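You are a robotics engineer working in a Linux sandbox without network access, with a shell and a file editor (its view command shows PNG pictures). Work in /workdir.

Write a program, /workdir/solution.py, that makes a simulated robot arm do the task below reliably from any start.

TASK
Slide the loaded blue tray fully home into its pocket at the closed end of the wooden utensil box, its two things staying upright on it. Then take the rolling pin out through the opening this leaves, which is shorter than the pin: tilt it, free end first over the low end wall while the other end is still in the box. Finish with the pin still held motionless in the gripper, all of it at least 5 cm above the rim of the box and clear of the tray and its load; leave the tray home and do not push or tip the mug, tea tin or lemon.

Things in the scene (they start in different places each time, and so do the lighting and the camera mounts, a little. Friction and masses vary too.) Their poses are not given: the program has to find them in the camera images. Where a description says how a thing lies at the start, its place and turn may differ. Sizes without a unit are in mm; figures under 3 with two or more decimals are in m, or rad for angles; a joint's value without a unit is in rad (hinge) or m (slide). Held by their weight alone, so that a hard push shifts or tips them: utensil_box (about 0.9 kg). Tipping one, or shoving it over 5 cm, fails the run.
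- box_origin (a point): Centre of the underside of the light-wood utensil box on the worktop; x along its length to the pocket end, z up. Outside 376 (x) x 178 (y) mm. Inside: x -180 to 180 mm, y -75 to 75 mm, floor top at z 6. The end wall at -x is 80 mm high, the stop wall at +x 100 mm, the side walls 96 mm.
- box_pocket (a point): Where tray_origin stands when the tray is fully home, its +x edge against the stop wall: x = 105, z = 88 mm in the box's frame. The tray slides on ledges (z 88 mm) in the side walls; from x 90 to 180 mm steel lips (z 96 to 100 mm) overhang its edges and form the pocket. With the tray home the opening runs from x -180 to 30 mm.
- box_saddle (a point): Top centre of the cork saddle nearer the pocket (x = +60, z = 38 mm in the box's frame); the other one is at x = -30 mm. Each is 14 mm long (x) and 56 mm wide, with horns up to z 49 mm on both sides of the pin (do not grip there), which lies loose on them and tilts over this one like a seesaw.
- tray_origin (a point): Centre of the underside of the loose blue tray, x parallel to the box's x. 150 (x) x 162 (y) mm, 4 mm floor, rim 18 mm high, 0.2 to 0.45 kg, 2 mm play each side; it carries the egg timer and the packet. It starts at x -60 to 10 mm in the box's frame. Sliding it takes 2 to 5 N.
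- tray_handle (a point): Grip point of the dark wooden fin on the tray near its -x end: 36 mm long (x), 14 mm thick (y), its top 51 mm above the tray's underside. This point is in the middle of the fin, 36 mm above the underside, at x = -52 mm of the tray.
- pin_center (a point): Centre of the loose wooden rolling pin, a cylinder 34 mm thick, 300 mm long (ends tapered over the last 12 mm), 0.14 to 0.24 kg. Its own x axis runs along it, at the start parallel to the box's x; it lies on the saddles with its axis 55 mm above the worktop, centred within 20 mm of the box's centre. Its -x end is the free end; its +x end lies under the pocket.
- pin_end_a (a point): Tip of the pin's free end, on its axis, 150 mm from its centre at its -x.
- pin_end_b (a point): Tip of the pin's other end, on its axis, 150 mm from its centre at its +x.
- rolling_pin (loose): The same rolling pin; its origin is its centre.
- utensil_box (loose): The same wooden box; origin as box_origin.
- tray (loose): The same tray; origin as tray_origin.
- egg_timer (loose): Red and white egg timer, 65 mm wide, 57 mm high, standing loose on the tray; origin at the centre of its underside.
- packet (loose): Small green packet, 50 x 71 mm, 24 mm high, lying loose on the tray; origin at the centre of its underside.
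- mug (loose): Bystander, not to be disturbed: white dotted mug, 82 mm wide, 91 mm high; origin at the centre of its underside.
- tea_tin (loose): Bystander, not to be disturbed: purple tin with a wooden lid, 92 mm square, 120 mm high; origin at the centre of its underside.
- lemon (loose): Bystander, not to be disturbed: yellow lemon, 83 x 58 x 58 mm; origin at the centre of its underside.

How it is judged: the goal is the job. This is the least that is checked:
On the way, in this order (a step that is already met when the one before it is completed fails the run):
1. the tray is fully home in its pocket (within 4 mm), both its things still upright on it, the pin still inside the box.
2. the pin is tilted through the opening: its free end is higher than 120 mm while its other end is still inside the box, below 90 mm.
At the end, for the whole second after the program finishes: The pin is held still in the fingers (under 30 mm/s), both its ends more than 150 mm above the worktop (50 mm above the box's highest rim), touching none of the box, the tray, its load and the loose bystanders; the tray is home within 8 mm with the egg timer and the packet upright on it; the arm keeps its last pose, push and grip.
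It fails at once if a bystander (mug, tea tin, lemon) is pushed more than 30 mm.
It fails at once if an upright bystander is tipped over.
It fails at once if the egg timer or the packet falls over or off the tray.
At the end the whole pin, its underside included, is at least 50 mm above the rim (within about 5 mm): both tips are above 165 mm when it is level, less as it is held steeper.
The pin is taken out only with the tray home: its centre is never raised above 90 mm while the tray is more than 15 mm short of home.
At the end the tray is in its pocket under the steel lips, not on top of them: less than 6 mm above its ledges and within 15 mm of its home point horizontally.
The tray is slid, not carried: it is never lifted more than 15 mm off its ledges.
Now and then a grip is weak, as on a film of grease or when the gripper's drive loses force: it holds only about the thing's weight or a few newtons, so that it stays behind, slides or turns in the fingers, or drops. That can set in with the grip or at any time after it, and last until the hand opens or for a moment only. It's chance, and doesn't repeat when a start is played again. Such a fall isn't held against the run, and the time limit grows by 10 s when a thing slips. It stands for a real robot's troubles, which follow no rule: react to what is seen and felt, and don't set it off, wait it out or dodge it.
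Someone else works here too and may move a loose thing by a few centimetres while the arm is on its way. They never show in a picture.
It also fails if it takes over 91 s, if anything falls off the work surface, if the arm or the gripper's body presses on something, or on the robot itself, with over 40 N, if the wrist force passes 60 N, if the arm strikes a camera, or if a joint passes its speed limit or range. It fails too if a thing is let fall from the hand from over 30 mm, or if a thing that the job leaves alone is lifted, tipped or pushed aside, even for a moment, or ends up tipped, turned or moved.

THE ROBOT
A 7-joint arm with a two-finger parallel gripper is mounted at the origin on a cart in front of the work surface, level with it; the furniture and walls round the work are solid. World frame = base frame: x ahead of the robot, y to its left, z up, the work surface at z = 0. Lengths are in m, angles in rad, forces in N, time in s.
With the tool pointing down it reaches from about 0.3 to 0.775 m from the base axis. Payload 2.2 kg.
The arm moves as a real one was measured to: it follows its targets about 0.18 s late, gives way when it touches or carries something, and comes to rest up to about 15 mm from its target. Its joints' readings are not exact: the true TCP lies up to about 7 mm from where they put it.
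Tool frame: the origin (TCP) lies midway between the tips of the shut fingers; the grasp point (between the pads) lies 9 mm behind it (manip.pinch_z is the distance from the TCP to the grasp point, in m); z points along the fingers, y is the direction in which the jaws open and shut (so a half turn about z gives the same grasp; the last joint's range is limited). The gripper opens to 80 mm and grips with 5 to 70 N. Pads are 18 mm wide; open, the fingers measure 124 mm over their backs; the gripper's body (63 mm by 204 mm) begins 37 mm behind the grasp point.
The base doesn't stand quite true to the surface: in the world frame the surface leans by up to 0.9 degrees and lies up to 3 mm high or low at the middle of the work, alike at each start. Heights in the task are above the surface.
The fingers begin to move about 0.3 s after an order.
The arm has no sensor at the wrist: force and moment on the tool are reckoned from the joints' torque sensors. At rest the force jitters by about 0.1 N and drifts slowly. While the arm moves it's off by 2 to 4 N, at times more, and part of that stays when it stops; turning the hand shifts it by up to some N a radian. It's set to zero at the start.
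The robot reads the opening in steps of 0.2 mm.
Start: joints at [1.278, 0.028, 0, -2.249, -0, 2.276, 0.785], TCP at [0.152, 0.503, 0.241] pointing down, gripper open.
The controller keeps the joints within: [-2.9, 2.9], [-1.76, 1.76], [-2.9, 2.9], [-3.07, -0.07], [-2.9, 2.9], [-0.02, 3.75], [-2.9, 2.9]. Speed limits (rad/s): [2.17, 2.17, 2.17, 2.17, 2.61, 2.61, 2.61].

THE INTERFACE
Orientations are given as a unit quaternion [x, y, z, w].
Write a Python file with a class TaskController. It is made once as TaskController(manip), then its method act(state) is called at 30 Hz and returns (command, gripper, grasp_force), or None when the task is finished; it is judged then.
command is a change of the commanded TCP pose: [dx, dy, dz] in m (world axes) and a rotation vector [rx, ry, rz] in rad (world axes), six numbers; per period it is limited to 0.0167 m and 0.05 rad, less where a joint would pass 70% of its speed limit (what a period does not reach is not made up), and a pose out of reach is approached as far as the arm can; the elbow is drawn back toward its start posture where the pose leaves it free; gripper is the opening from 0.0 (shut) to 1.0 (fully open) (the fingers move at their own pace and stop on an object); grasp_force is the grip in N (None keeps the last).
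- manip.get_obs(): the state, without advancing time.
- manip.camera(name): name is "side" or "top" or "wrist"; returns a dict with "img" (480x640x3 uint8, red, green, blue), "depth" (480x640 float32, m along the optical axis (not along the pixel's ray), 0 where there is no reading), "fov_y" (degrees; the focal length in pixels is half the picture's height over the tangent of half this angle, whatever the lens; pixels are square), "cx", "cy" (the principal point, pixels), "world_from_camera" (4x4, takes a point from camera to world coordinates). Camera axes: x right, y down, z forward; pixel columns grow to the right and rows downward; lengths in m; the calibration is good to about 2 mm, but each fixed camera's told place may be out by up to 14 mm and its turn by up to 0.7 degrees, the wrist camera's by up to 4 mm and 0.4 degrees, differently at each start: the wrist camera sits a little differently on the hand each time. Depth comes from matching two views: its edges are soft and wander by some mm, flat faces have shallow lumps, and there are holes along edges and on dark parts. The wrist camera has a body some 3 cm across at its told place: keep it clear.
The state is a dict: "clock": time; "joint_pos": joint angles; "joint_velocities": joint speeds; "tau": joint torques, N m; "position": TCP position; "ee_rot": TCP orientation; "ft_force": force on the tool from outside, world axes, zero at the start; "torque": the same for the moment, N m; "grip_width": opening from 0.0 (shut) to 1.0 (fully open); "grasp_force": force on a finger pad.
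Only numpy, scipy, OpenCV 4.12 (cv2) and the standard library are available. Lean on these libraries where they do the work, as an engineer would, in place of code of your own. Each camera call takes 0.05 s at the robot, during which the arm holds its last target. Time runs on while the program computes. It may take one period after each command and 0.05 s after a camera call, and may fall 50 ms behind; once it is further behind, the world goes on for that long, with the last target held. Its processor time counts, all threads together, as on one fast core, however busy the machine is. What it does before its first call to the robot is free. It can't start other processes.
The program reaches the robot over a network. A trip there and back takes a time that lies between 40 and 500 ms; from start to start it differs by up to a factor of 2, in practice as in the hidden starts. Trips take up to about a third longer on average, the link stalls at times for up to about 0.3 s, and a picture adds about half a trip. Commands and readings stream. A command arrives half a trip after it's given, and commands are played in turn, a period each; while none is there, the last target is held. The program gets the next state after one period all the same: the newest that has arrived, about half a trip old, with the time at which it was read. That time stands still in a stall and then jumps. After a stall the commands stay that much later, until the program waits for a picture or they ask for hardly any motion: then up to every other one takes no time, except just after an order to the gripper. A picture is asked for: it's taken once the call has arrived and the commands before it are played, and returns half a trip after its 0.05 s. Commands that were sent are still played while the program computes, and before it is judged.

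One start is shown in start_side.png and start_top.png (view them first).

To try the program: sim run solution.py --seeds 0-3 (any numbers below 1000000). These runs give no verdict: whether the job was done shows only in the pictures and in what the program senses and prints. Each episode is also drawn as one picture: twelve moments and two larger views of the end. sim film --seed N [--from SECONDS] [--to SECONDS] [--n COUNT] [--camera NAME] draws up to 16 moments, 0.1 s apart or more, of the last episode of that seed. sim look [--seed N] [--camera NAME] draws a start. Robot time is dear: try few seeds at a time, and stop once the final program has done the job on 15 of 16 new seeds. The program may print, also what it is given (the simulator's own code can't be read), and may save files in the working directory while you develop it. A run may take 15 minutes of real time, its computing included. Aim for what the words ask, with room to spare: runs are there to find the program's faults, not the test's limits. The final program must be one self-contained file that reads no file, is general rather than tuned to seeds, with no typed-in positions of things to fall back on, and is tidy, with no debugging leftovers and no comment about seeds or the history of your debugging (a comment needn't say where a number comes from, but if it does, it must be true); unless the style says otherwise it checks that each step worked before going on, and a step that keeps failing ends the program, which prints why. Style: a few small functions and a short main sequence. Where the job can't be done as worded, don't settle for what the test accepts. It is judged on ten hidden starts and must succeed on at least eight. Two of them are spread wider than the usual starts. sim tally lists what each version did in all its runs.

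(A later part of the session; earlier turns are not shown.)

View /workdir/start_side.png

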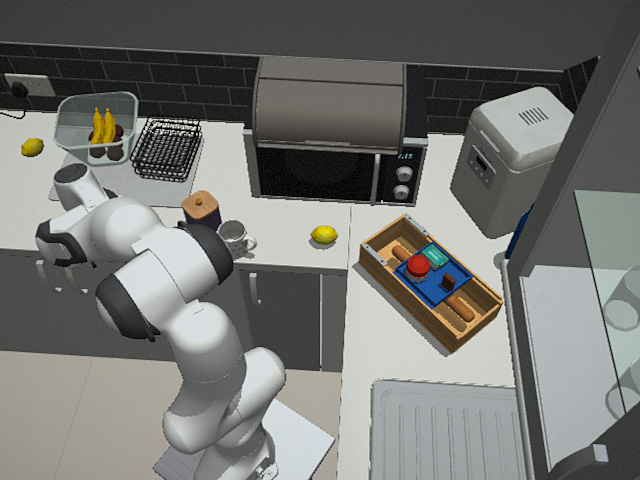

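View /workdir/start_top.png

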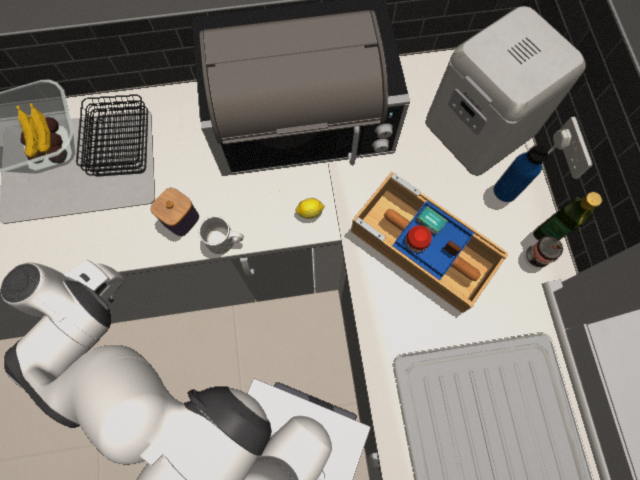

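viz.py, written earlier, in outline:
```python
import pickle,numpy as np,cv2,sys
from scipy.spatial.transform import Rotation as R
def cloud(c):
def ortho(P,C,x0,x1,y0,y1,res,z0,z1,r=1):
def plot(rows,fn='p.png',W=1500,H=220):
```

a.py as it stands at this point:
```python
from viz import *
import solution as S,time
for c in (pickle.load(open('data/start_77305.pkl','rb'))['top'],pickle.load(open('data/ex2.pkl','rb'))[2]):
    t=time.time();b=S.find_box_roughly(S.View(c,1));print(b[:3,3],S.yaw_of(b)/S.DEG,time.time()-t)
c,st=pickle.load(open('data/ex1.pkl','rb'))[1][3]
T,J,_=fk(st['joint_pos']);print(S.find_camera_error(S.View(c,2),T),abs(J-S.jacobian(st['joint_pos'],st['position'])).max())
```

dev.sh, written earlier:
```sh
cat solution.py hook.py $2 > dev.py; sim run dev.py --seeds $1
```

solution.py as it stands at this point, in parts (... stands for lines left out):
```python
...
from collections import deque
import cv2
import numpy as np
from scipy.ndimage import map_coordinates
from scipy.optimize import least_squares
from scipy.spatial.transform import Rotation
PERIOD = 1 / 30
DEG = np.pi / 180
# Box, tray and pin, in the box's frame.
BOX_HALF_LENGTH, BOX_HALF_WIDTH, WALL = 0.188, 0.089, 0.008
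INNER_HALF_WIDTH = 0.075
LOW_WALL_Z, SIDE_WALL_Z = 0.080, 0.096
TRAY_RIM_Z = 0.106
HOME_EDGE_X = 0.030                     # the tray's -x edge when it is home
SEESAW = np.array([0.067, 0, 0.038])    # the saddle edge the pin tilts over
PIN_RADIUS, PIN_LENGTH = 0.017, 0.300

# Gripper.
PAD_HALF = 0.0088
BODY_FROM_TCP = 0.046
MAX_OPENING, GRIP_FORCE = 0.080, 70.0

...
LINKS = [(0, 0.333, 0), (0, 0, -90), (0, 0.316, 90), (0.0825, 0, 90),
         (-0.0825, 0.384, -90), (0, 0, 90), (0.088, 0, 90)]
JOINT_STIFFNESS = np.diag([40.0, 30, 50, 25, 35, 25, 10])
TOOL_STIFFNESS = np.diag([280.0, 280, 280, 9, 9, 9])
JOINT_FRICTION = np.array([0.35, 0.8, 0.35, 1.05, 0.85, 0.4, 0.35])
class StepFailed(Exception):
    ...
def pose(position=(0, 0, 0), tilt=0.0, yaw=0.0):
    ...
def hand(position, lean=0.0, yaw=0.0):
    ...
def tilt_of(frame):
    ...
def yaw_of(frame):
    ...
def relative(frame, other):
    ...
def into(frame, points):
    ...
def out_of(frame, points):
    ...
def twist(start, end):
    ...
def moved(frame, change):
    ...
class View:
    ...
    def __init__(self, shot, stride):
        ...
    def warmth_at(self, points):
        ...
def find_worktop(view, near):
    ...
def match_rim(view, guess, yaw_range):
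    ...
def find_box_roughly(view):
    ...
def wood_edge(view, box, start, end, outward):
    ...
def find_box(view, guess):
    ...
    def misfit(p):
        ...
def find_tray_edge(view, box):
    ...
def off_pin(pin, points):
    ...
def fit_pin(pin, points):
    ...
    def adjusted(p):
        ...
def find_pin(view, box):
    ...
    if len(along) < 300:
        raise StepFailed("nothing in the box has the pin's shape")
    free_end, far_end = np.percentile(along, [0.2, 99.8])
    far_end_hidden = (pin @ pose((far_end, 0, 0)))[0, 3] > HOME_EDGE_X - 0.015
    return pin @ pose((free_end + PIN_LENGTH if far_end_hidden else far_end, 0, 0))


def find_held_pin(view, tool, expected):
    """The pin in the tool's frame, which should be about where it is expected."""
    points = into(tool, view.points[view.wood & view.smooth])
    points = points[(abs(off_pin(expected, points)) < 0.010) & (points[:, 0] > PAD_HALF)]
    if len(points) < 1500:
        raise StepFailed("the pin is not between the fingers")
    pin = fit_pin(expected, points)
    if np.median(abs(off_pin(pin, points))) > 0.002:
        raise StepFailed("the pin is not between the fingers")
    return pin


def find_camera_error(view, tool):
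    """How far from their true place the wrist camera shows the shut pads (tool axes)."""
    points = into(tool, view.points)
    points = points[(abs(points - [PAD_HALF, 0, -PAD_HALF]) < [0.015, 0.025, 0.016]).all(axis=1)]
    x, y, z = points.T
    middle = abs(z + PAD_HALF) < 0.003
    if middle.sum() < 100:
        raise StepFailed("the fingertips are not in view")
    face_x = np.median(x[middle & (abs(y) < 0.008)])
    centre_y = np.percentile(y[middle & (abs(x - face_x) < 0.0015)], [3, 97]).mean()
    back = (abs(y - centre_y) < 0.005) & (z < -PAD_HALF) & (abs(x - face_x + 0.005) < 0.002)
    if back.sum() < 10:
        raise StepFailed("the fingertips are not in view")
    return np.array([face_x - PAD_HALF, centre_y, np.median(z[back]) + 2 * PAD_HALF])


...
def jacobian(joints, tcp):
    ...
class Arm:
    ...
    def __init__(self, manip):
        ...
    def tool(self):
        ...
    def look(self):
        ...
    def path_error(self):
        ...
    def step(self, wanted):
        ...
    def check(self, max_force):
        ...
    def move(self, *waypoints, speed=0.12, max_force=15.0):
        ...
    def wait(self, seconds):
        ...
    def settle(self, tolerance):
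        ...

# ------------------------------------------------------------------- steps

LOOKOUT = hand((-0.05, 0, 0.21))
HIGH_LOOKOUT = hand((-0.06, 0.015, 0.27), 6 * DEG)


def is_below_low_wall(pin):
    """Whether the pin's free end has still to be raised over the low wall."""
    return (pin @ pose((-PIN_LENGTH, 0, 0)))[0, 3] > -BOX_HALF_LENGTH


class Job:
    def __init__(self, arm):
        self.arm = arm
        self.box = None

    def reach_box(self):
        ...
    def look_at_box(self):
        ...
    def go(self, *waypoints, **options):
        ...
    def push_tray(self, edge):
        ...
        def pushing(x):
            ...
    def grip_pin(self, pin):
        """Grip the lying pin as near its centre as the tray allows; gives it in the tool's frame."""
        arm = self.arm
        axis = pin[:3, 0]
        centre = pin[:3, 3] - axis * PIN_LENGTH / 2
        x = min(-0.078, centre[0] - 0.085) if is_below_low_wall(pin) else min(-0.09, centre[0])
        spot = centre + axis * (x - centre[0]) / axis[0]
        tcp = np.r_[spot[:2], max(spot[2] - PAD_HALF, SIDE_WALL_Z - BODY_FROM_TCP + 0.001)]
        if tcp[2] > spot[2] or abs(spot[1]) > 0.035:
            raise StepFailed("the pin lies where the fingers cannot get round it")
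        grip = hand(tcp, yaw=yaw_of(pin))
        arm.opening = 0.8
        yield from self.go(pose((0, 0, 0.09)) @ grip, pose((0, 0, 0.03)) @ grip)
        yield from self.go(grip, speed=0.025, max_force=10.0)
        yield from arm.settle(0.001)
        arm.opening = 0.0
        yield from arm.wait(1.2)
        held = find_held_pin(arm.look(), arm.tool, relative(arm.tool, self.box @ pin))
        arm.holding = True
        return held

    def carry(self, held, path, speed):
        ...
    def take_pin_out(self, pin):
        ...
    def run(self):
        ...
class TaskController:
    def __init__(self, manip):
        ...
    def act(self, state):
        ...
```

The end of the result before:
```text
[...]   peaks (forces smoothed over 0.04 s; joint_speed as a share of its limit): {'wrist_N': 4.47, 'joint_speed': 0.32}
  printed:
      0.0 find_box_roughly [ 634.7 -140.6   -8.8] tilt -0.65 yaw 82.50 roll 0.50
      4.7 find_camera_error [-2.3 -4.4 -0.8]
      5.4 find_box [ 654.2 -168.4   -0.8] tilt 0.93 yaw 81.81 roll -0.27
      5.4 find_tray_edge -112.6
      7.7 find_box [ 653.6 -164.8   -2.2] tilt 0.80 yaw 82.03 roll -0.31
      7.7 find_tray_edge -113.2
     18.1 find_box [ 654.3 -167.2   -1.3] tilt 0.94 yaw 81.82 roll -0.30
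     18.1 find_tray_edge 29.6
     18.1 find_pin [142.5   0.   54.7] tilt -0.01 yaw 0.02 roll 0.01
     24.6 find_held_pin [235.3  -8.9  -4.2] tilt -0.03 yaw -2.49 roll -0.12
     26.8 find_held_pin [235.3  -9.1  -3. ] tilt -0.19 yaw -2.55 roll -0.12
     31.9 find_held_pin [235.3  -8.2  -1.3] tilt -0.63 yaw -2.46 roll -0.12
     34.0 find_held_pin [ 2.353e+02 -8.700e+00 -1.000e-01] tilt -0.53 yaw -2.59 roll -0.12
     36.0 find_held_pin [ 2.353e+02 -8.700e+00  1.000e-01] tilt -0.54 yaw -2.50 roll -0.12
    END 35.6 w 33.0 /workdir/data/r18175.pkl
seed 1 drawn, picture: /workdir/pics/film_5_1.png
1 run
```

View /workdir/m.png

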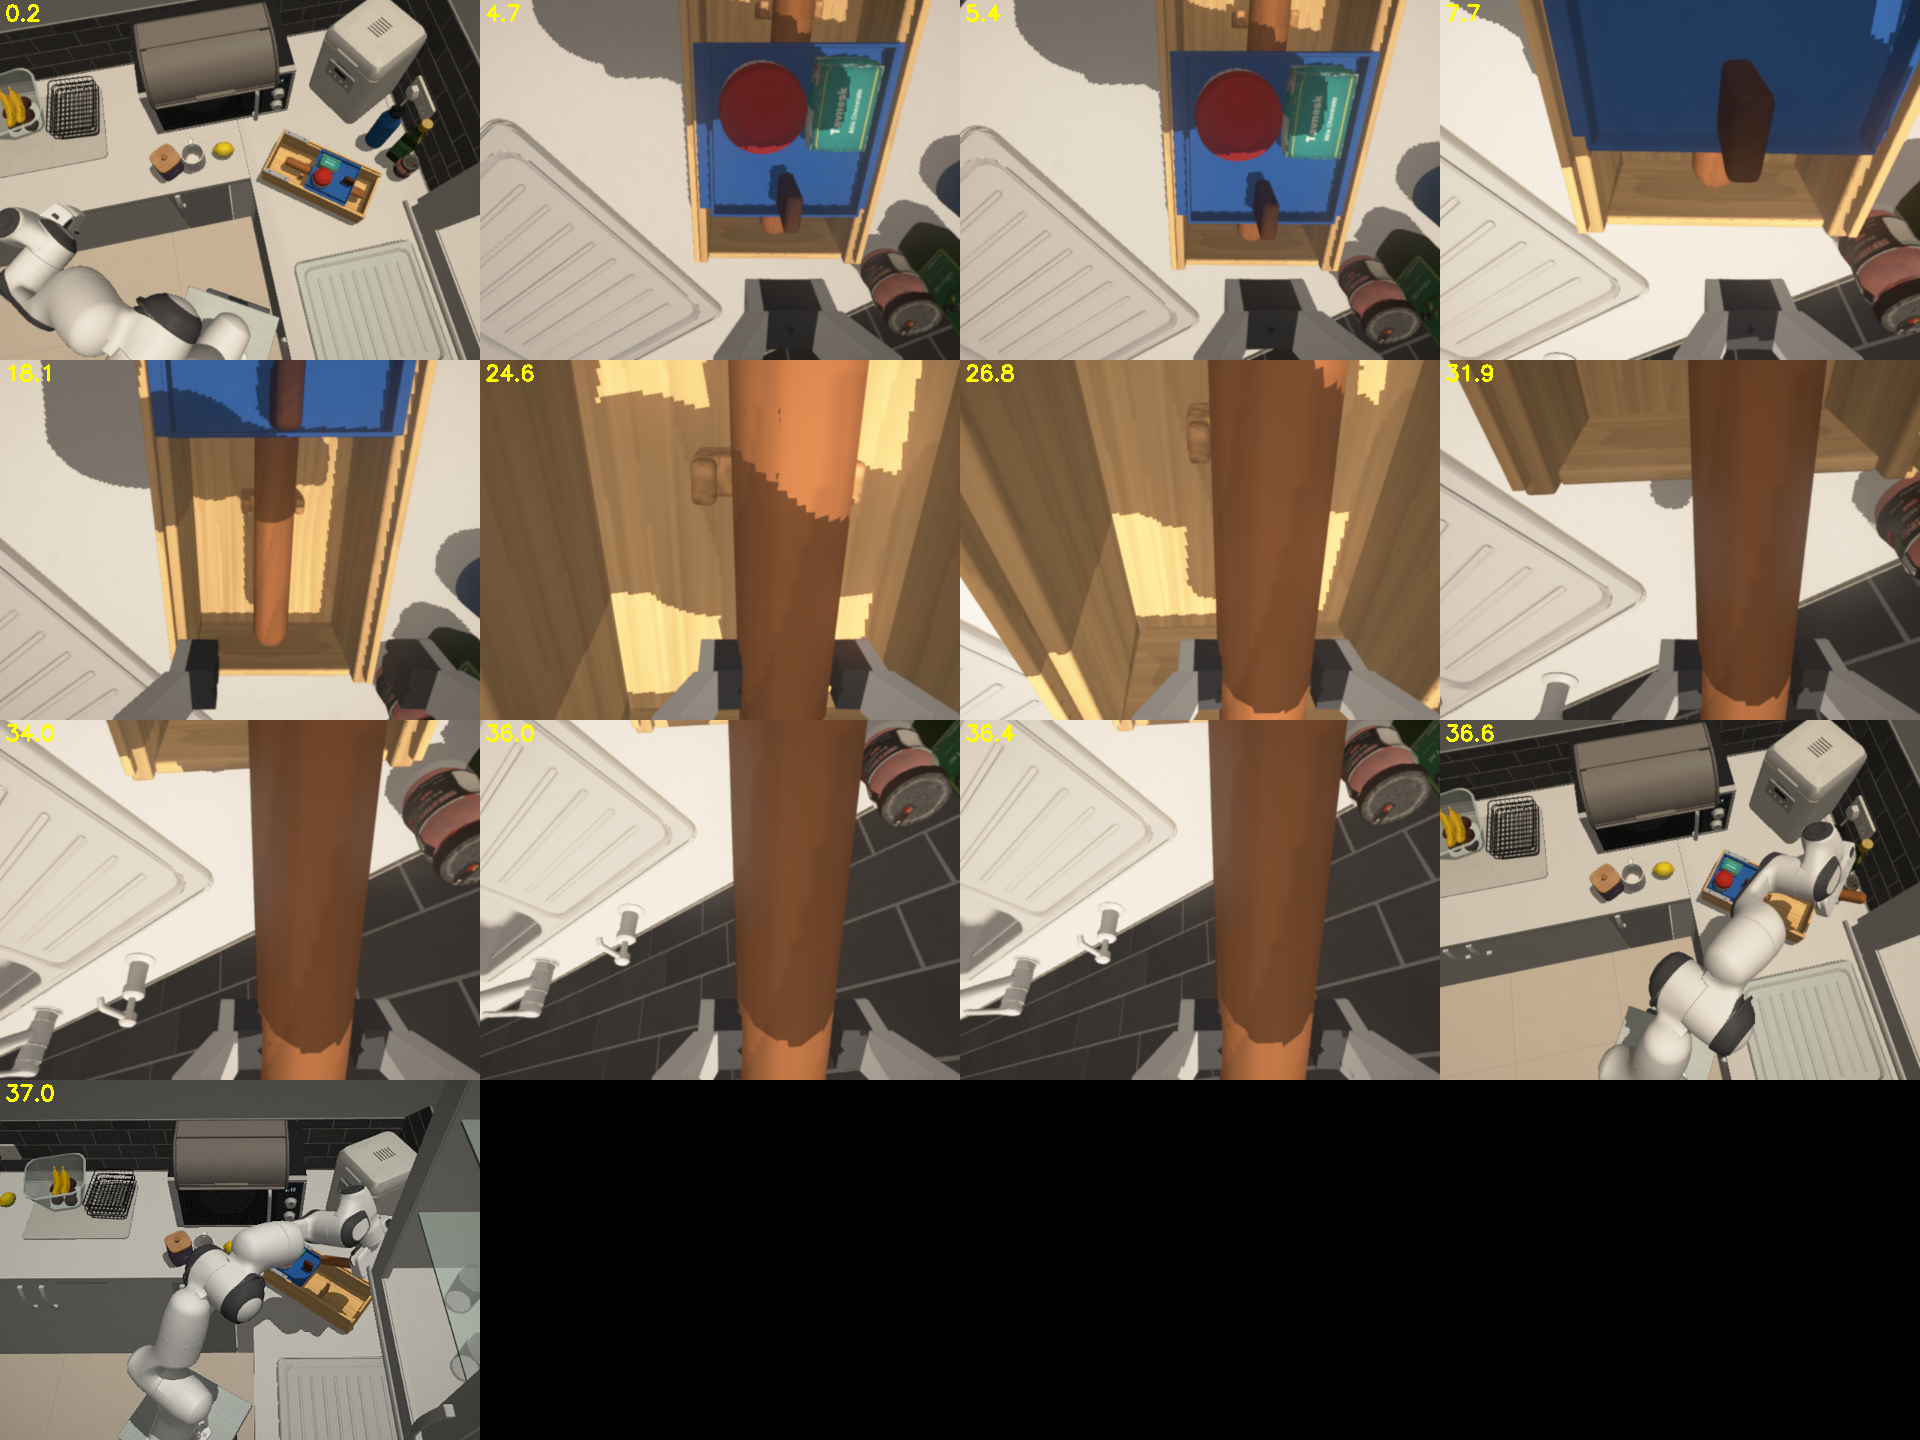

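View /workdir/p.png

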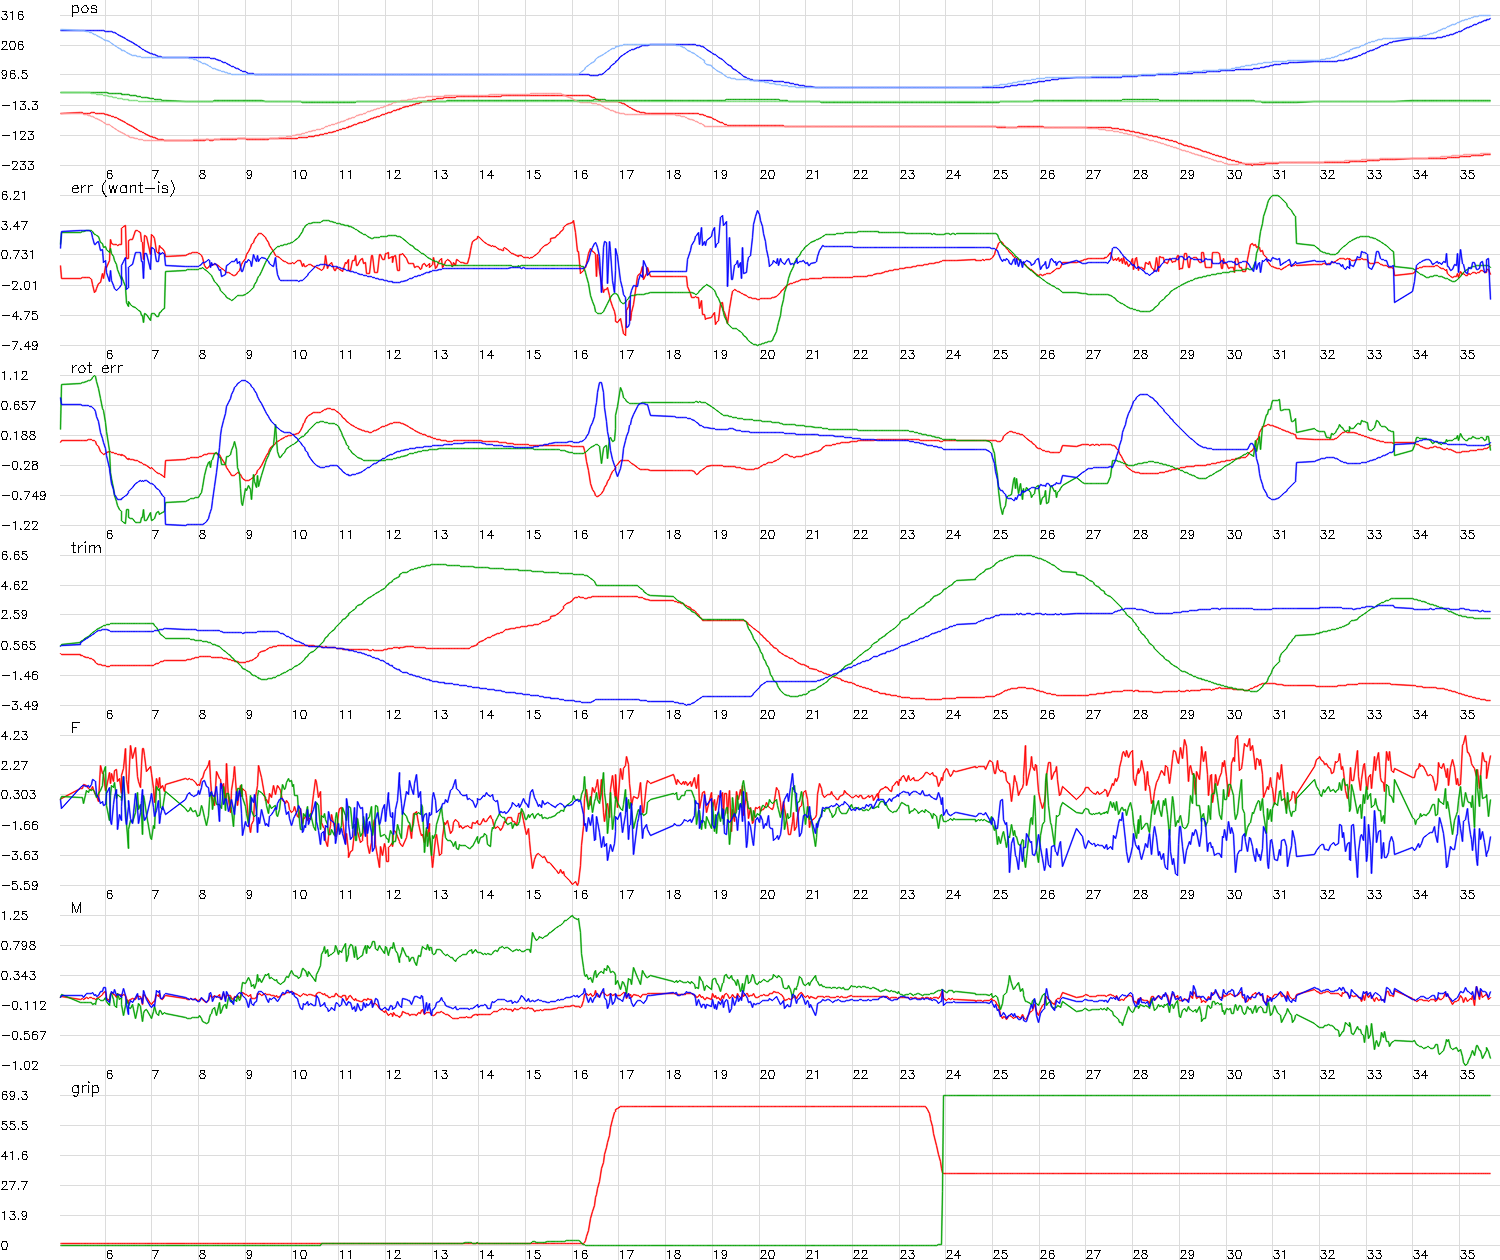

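```bash
cd /workdir; cat > a.py <<'E'
from viz import *
import solution as S
L=pickle.load(open('data/r18175.pkl','rb'));ce=[e[2] for e in L['ev'] if e[1]=='find_camera_error'][0]
H=[e[2] for e in L['ev'] if e[1]=='find_held_pin'];rows=[]
for i,h in((5,H[0]),(9,H[4])):
    n,c,st=L['pics'][i];T=fk(st['joint_pos'])[0];c['world_from_camera']=S.pose(-ce)@np.linalg.inv(T)@c['world_from_camera']
    v=S.View(c,2);im=c['img'][...,::-1].copy()
    for x in np.arange(-.24,-.14,.02):
        a=np.linspace(0,6.28,60);p=S.into(v.camera,S.out_of(h,np.c_[a*0+x,.017*np.cos(a),.017*np.sin(a)]))
        cv2.polylines(im,[(p[:,:2]/p[:,2:]*v.focal+v.centre).astype(np.int32)],True,(0,255,0))
    r=S.off_pin(h,cloud(c).reshape(-1,3)).reshape(480,640);d=c['depth'];print(d[d>0].min())
    g=np.log(c['img'][...,0].astype(np.float32)+5);hp=cv2.GaussianBlur(g,(0,0),1.2)-cv2.GaussianBlur(g,(0,0),8)
    rows.append(np.hstack([im,cv2.applyColorMap(np.clip(r/.004*128+128,0,255).astype(np.uint8),cv2.COLORMAP_TURBO)*(d>0)[...,None],np.dstack([np.clip(hp*3000+128,0,255).astype(np.uint8)]*3)]))
cv2.imwrite('m.png',np.vstack(rows))
E
python3 a.py
```

View /workdir/m.png

```text
0.059369966
0.06028329
```

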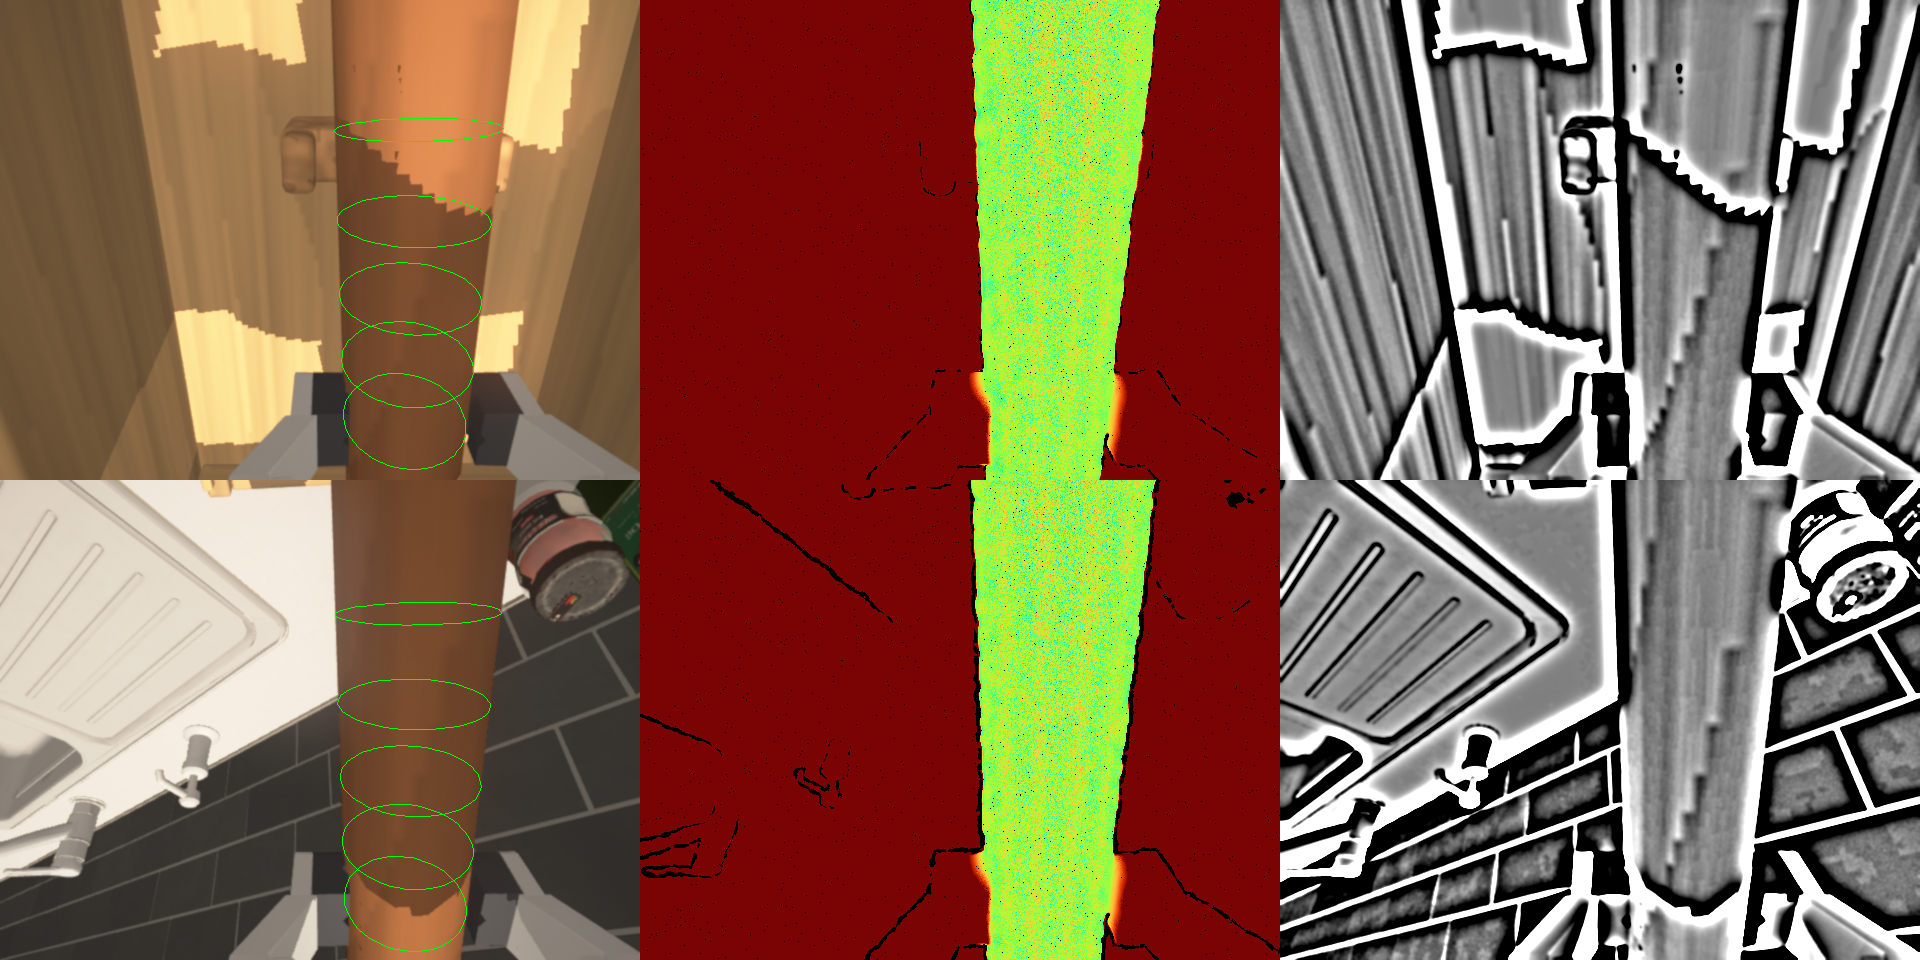

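```bash
cd /workdir; python3 - <<'E'
s=open('solution.py').read()
a=s.index('def find_held_pin');b=s.index('def find_camera_error')
s=s[:a]+'''def find_held_pin(view, tool, before):
    """The pin in the tool's frame; it may have turned about the pads since it was last seen."""
    points = into(tool, view.points[view.wood & view.smooth])
    points = points[np.linalg.norm(points, axis=1) < 0.09][::4]
    guesses = [pose(tilt=turn) @ before for turn in np.arange(-60, 13, 3) * DEG]
    pin = max(guesses, key=lambda guess: (abs(off_pin(guess, points)) < 0.005).sum())
    points = points[abs(off_pin(pin, points)) < 0.010]
    if len(points) > 300:
        pin = fit_pin(pin, points)
        if np.median(abs(off_pin(pin, points))) < 0.002:
            return pin
    raise StepFailed("the pin is not between the fingers")


def is_still_there(view, box, pin):
    """Whether a close look shows the pin and the saddle's horns where they were."""
    points = into(box, view.points[view.smooth])
    on_pin = abs(off_pin(pin, points)) < 0.004
    on_horn = (abs(np.c_[points[:, 0], abs(points[:, 1]), points[:, 2]] - HORN) < 0.005).all(axis=1)
    return on_pin.sum() > 3000 and (on_horn.sum() > 10 or not is_below_low_wall(pin))


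def is_below_low_wall(pin):
    """Whether the pin's free end has still to be raised over the low wall."""
    return (pin @ pose((-PIN_LENGTH, 0, 0)))[0, 3] > WALL / 2 - BOX_HALF_LENGTH


'''+s[b:]
s=s.replace("PIN_RADIUS, PIN_LENGTH =","HORN = np.array([-0.030, 0.024, 0.049])  # top of a horn of the other saddle\nPIN_RADIUS, PIN_LENGTH =")
a=s.rindex('def is_below_low_wall');b=s.index('class Job')
s=s[:a]+s[b:]
a=s.index("        yield from self.go(pose((0, 0, 0.09)) @ grip");b=s.index('class TaskController')
s=s[:a]+'''        yield from self.go(pose((0, 0, 0.10)) @ grip, pose((0, 0, 0.045)) @ grip, speed=0.10)
        yield from arm.wait(0.3)
        if not is_still_there(arm.look(), self.box, pin):
            raise StepFailed("the pin or the box was moved")
        yield from self.go(grip, speed=0.022, max_force=10.0)
        yield from arm.settle(0.0025)
        arm.opening = 0.0
        yield from arm.wait(1.0)
        arm.holding = True
        self.held = relative(arm.tool, self.box @ pin)
        self.held = find_held_pin(arm.look(), arm.tool, self.held)

    def carry(self, *path, speed):
        """Move the pin through poses, then check that it still sits in the fingers as it did."""
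        arm, before = self.arm, self.held
        yield from self.go(*(pin @ np.linalg.inv(before) for pin in path), speed=speed)
        yield from arm.wait(0.2)
        self.held = find_held_pin(arm.look(), arm.tool, before)
        slip = np.linalg.norm(self.held[:3, 3] - before[:3, 3])
        if slip > 0.010:
            raise StepFailed(f"the pin turned in the fingers ({1000 * slip:.0f} mm at its tip)")

    def take_pin_out(self, pin):
        yield from self.grip_pin(pin)
        if is_below_low_wall(pin):
            reach = min(pin[0, 3], 0.132) - SEESAW[0]
            pin = pose(SEESAW, 12 * DEG) @ pose((reach, 0, PIN_RADIUS + 0.003))
            yield from self.carry(pin, speed=0.03)
        else:
            pin = pose(pin[:3, 3] + [0, 0, 0.002], tilt_of(pin) + 2 * DEG, yaw_of(pin))
            yield from self.carry(pin, speed=0.03)
        drawn = pin @ pose((min(0, -pin[0, 3] / pin[0, 0]), 0, 0))
        yield from self.carry(drawn, pose((0, 0, 0.072), 20 * DEG), speed=0.04)
        yield from self.carry(pose((0, 0, 0.125), 28 * DEG), pose((0.01, 0, 0.195), 32 * DEG), speed=0.07)

    def lay_pin_down(self):
        """Lower the pin onto the saddles, or onto the low wall if its free end is past that."""
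        tool = relative(self.box, self.arm.tool)
        pin = tool @ self.held
        if is_below_low_wall(pin):
            rest = hand((tool[0, 3], 0, SIDE_WALL_Z - BODY_FROM_TCP + 0.003))
        else:
            if pin[0, 3] < -0.015 or pin[2, 3] > LOW_WALL_Z:
                tilt = max(20 * DEG, -tilt_of(self.held))
                above = [pose((0, 0, z), tilt) @ np.linalg.inv(self.held) for z in (0.10, 0.05)]
                yield from self.go(*above, speed=0.08)
            x = max(0.01 - 0.96 * np.linalg.norm(self.held[:3, 3]), -0.21)
            rest = hand((x, 0, LOW_WALL_Z + PIN_RADIUS - 0.29 * (x + BOX_HALF_LENGTH - WALL)), 8 * DEG)
        yield from self.go(rest, speed=0.05)
        yield from self.arm.wait(0.3)

    def back_off(self):
        """Let go of the pin without dropping it and rise to where the whole opening is in view."""
        arm = self.arm
        if arm.holding:
            try:
                yield from self.lay_pin_down()
            except StepFailed as failure:
                print(f"While laying the pin down: {failure}")
        arm.holding, arm.opening = False, 0.8
        yield from arm.wait(0.7)
        x, y, z = into(self.box, arm.state["position"])
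        yield from self.go(hand((x, y, max(z, 0.17)), 12 * DEG), HIGH_LOOKOUT, max_force=30.0)

    def run(self):
        yield from self.reach_box()
        for _ in range(8):
            try:
                view = yield from self.look_at_box()
                edge = find_tray_edge(view, self.box)
                if edge < HOME_EDGE_X - 0.0025:
                    yield from self.push_tray(edge)
                else:
                    yield from self.take_pin_out(find_pin(view, self.box))
                    return
            except StepFailed as failure:
                print(f"Trying again: {failure}")
                yield from self.back_off()


'''+s[b:]
s=s.replace("        self.box = None\n","        self.box = None     # the box in the world\n        self.held = None    # the gripped pin in the tool's frame\n")
open('solution.py','w').write(s)
h=open('hook.py').read()
h=h.replace("_L={","np.set_printoptions(suppress=True)\n_L={")
open('hook.py','w').write(h)
E
sh dev.sh 0; sh dev.sh 2-6
```

```text
seed 0: ran (92.07 s, 0.47 s of it while the program computed)
  peaks (forces smoothed over 0.04 s; joint_speed as a share of its limit): {'wrist_N': 4.97, 'joint_speed': 0.32}
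  printed:
      0.0 find_box_roughly [ 620.7 -120.6   -1.7] tilt -0.12 yaw 57.00 roll 0.75
      4.8 find_camera_error [-2.2 -0.3 -1.7]
      5.7 find_box [ 622.6 -129.     1.4] tilt 0.59 yaw 57.69 roll -0.36
      5.7 find_tray_edge -78.8
      7.9 find_box [ 623.6 -125.8    0.4] tilt 0.36 yaw 57.59 roll -0.36
      7.9 find_tray_edge -79.5
     17.5 find_box [ 624.  -125.8    1. ] tilt 0.57 yaw 57.65 roll -0.36
     17.5 find_tray_edge 27.3
     19.4 find_box [ 626.8 -123.1    1.4] tilt 0.37 yaw 57.87 roll -0.48
     19.4 find_tray_edge 26.9
     28.9 find_box [ 630.6 -117.7    1.1] tilt 0.55 yaw 57.67 roll -0.37
     28.9 find_tray_edge 27.0
     30.8 find_box [ 632.8 -115.7    1.5] tilt 0.32 yaw 57.89 roll -0.50
     30.8 find_tray_edge 28.2
     38.4 find_box [ 630.9 -117.2    1.2] tilt 0.55 yaw 57.69 roll -0.37
     38.4 find_tray_edge 27.0
     40.2 find_box [ 633.2 -114.5    1.4] tilt 0.35 yaw 57.91 roll -0.46
     40.2 find_tray_edge 27.0
     48.3 find_box [ 638.5 -111.2    1.1] tilt 0.55 yaw 57.51 roll -0.38
     48.3 find_tray_edge 26.9
     50.2 find_box [ 641.1 -108.7    1.6] tilt 0.34 yaw 57.73 roll -0.52
     50.2 find_tray_edge 27.2
     59.5 find_box [ 645.4 -104.8    1.2] tilt 0.53 yaw 57.41 roll -0.39
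     59.5 find_tray_edge 26.8
     61.4 find_box [ 648.1 -102.1    1.6] tilt 0.38 yaw 57.64 roll -0.54
     61.4 find_tray_edge 26.9
     70.8 find_box [652.7 -97.4   1.2] tilt 0.55 yaw 57.34 roll -0.40
     70.8 find_tray_edge 26.8
     72.6 find_box [654.9 -95.3   1.6] tilt 0.37 yaw 57.58 roll -0.53
     72.6 find_tray_edge 27.3
     79.9 find_box [656.  -94.9   1.3] tilt 0.53 yaw 57.27 roll -0.40
     79.9 find_tray_edge 26.9
     81.7 find_box [658.4 -92.6   1.7] tilt 0.38 yaw 57.47 roll -0.55
     81.7 find_tray_edge 27.1
    END 88.8 w 63.0 /workdir/data/r77305.pkl
seed 0 drawn, picture: /workdir/pics/film_6_0.png
1 run
seed 2: ran (47.83 s, 0.38 s of it while the program computed)
  peaks (forces smoothed over 0.04 s; joint_speed as a share of its limit): {'wrist_N': 4.61, 'joint_speed': 0.3}
  printed:
      0.0 find_box_roughly [ 644.  -127.4    4.4] tilt -0.35 yaw 60.00 roll 0.34
      4.6 find_camera_error [-3.7 -1.2 -0.1]
      5.5 find_box [ 643.6 -140.7    0.8] tilt 0.63 yaw 59.49 roll -0.89
      5.5 find_tray_edge -93.2
      7.7 find_box [ 643.4 -136.7   -0.1] tilt 0.35 yaw 59.56 roll -0.90
      7.7 find_tray_edge -94.0
     16.6 find_box [ 643.4 -138.4    0.4] tilt 0.54 yaw 59.44 roll -0.87
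     16.6 find_tray_edge 27.2
     18.3 find_box [ 645.2 -135.6    1. ] tilt 0.32 yaw 59.82 roll -1.05
     18.3 find_tray_edge 26.8
     26.9 find_box [ 645.7 -135.2    0.5] tilt 0.53 yaw 59.52 roll -0.89
     26.9 find_tray_edge 28.0
     26.9 find_pin [175.8  -0.3  54. ] tilt 0.08 yaw -0.00 roll 0.01
     33.4 find_held_pin [253.1  -8.8  -1.2] tilt 0.03 yaw -2.22 roll -0.02
     36.5 find_held_pin [253.3  -8.7   2.6] tilt -0.85 yaw -2.24 roll -0.13
     41.9 find_held_pin [253.3  -9.7   3.6] tilt -1.07 yaw -2.45 roll -0.14
     45.4 find_held_pin [253.3  -8.8   3.2] tilt -0.96 yaw -2.28 roll -0.13
    END 44.9 w 32.7 /workdir/data/r7083.pkl
seed 3: ran (44.93 s, 0.42 s of it while the program computed)
  peaks (forces smoothed over 0.04 s; joint_speed as a share of its limit): {'wrist_N': 5.18, 'joint_speed': 0.33}
  printed:
      0.0 find_box_roughly [ 661.7 -168.2    9.3] tilt 0.38 yaw 75.00 roll 0.34
      4.8 find_camera_error [-0.3 -1.5 -1.4]
      5.6 find_box [ 671.4 -169.9   -0.2] tilt 0.97 yaw 72.22 roll -0.32
      5.6 find_tray_edge -129.0
    Trying again: an edge of the box is not in view
     11.0 find_box [ 672.3 -169.4   -0. ] tilt 0.88 yaw 72.21 roll -0.41
     11.0 find_tray_edge -128.9
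     13.2 find_box [ 671.8 -166.    -2. ] tilt 0.84 yaw 72.33 roll -0.33
     13.2 find_tray_edge -128.8
     24.8 find_box [ 672.1 -167.5   -0.2] tilt 0.87 yaw 72.27 roll -0.37
     24.8 find_tray_edge 27.9
     24.8 find_pin [147.7  -0.5  54.6] tilt -0.05 yaw -0.08 roll -0.01
     31.2 find_held_pin [235.1  -8.5  -1.5] tilt -0.16 yaw -2.37 roll -0.19
     33.8 find_held_pin [235.1  -8.6  -0.1] tilt -0.50 yaw -2.42 roll -0.19
     39.1 find_held_pin [235.   -8.7   1.9] tilt -0.98 yaw -2.54 roll -0.19
     42.4 find_held_pin [235.1  -8.4   1.2] tilt -0.80 yaw -2.39 roll -0.19
    END 42.1 w 32.7 /workdir/data/r73205.pkl
seed 4: ran (46.25 s, 0.34 s of it while the program computed)
  peaks (forces smoothed over 0.04 s; joint_speed as a share of its limit): {'wrist_N': 3.2, 'joint_speed': 0.32}
  printed:
      0.0 find_box_roughly [ 642.5 -175.   -15.6] tilt -0.11 yaw 60.00 roll 0.71
      4.8 find_camera_error [ 0.5 -1.6  2.5]
      5.6 find_box [ 661.2 -188.     0. ] tilt 0.75 yaw 59.54 roll -0.52
      5.6 find_tray_edge -92.7
      7.6 find_box [ 661.3 -184.8   -0.8] tilt 0.55 yaw 59.74 roll -0.54
      7.6 find_tray_edge -93.1
     16.6 find_box [ 661.7 -186.7   -0.5] tilt 0.77 yaw 59.46 roll -0.57
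     16.6 find_tray_edge 27.5
     18.3 find_box [ 663.9 -184.     0.5] tilt 0.57 yaw 59.81 roll -0.66
     18.3 find_tray_edge 27.2
     25.3 find_box [ 661.9 -186.7   -0.5] tilt 0.78 yaw 59.48 roll -0.56
     25.3 find_tray_edge 28.0
     25.3 find_pin [176.1   0.1  54.2] tilt 0.02 yaw 0.16 roll -0.01
     31.6 find_held_pin [254.   -7.5  -1.1] tilt 0.05 yaw -1.98 roll -0.00
     34.9 find_held_pin [254.2  -6.8   2.3] tilt -0.70 yaw -1.84 roll -0.10
     40.4 find_held_pin [254.2  -6.9   2.5] tilt -0.77 yaw -1.86 roll -0.10
     43.7 find_held_pin [254.2  -7.    2.4] tilt -0.73 yaw -1.92 roll -0.10
    END 43.4 w 32.7 /workdir/data/r6873.pkl
seed 5: ran (38.47 s, 0.4 s of it while the program computed)
  peaks (forces smoothed over 0.04 s; joint_speed as a share of its limit): {'wrist_N': 4.46, 'joint_speed': 0.31}
  printed:
      0.0 find_box_roughly [ 628.3 -138.2   -8.5] tilt -0.22 yaw 66.00 roll 0.48
      4.8 find_camera_error [ 1.9 -0.6  1.8]
      5.5 find_box [ 639.2 -149.6   -0.1] tilt 0.62 yaw 64.45 roll -0.69
      5.5 find_tray_edge -132.0
      7.8 find_box [ 638.8 -146.    -0.9] tilt 0.34 yaw 64.71 roll -0.75
      7.8 find_tray_edge -131.6
     18.5 find_box [ 639.2 -147.7   -0.4] tilt 0.59 yaw 64.44 roll -0.67
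     18.5 find_tray_edge 28.8
     18.5 find_pin [153.7  -0.4  54.8] tilt -0.10 yaw -0.06 roll 0.01
     24.8 find_held_pin [234.6  -7.8  -3.3] tilt 0.08 yaw -2.16 roll -0.02
     27.4 find_held_pin [234.6  -7.8  -1.2] tilt -0.44 yaw -2.18 roll -0.02
     32.7 find_held_pin [234.6  -7.9  -0.5] tilt -0.63 yaw -2.21 roll -0.02
     36.1 find_held_pin [234.7  -7.4  -0.8] tilt -0.51 yaw -2.10 roll -0.02
    END 35.6 w 33.0 /workdir/data/r42957.pkl
seed 6: ran (37.93 s, 0.25 s of it while the program computed)
  peaks (forces smoothed over 0.04 s; joint_speed as a share of its limit): {'wrist_N': 3.22, 'joint_speed': 0.35}
  printed:
      0.0 find_box_roughly [ 646.9 -149.     3.8] tilt 0.16 yaw 69.00 roll 0.12
      5.0 find_camera_error [-0.6 -0.5 -3. ]
      5.8 find_box [ 657.5 -158.2   -0.1] tilt 0.84 yaw 66.95 roll -0.44
      5.8 find_tray_edge -66.0
      8.1 find_box [ 658.3 -154.1   -0.5] tilt 0.62 yaw 67.16 roll -0.51
      8.1 find_tray_edge -66.7
     16.9 find_box [ 657.8 -156.5   -0.4] tilt 0.81 yaw 66.97 roll -0.46
     16.9 find_tray_edge 28.3
     16.9 find_pin [140.   -0.5  54.7] tilt -0.08 yaw -0.07 roll 0.02
     23.6 find_held_pin [234.6  -8.7  -3. ] tilt 0.10 yaw -2.48 roll -0.21
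     26.3 find_held_pin [234.6  -9.2  -1.2] tilt -0.38 yaw -2.66 roll -0.21
     31.7 find_held_pin [234.6  -9.5   0.4] tilt -0.72 yaw -2.69 roll -0.21
     35.1 find_held_pin [234.6  -9.1   0.4] tilt -0.73 yaw -2.62 roll -0.21
    END 34.6 w 32.7 /workdir/data/r88813.pkl
seed 2 drawn, picture: /workdir/pics/film_11_2.png
seed 3 drawn, picture: /workdir/pics/film_11_3.png
seed 4 drawn, picture: /workdir/pics/film_11_4.png
seed 5 drawn, picture: /workdir/pics/film_11_5.png
seed 6 drawn, picture: /workdir/pics/film_11_6.png
5 run
```

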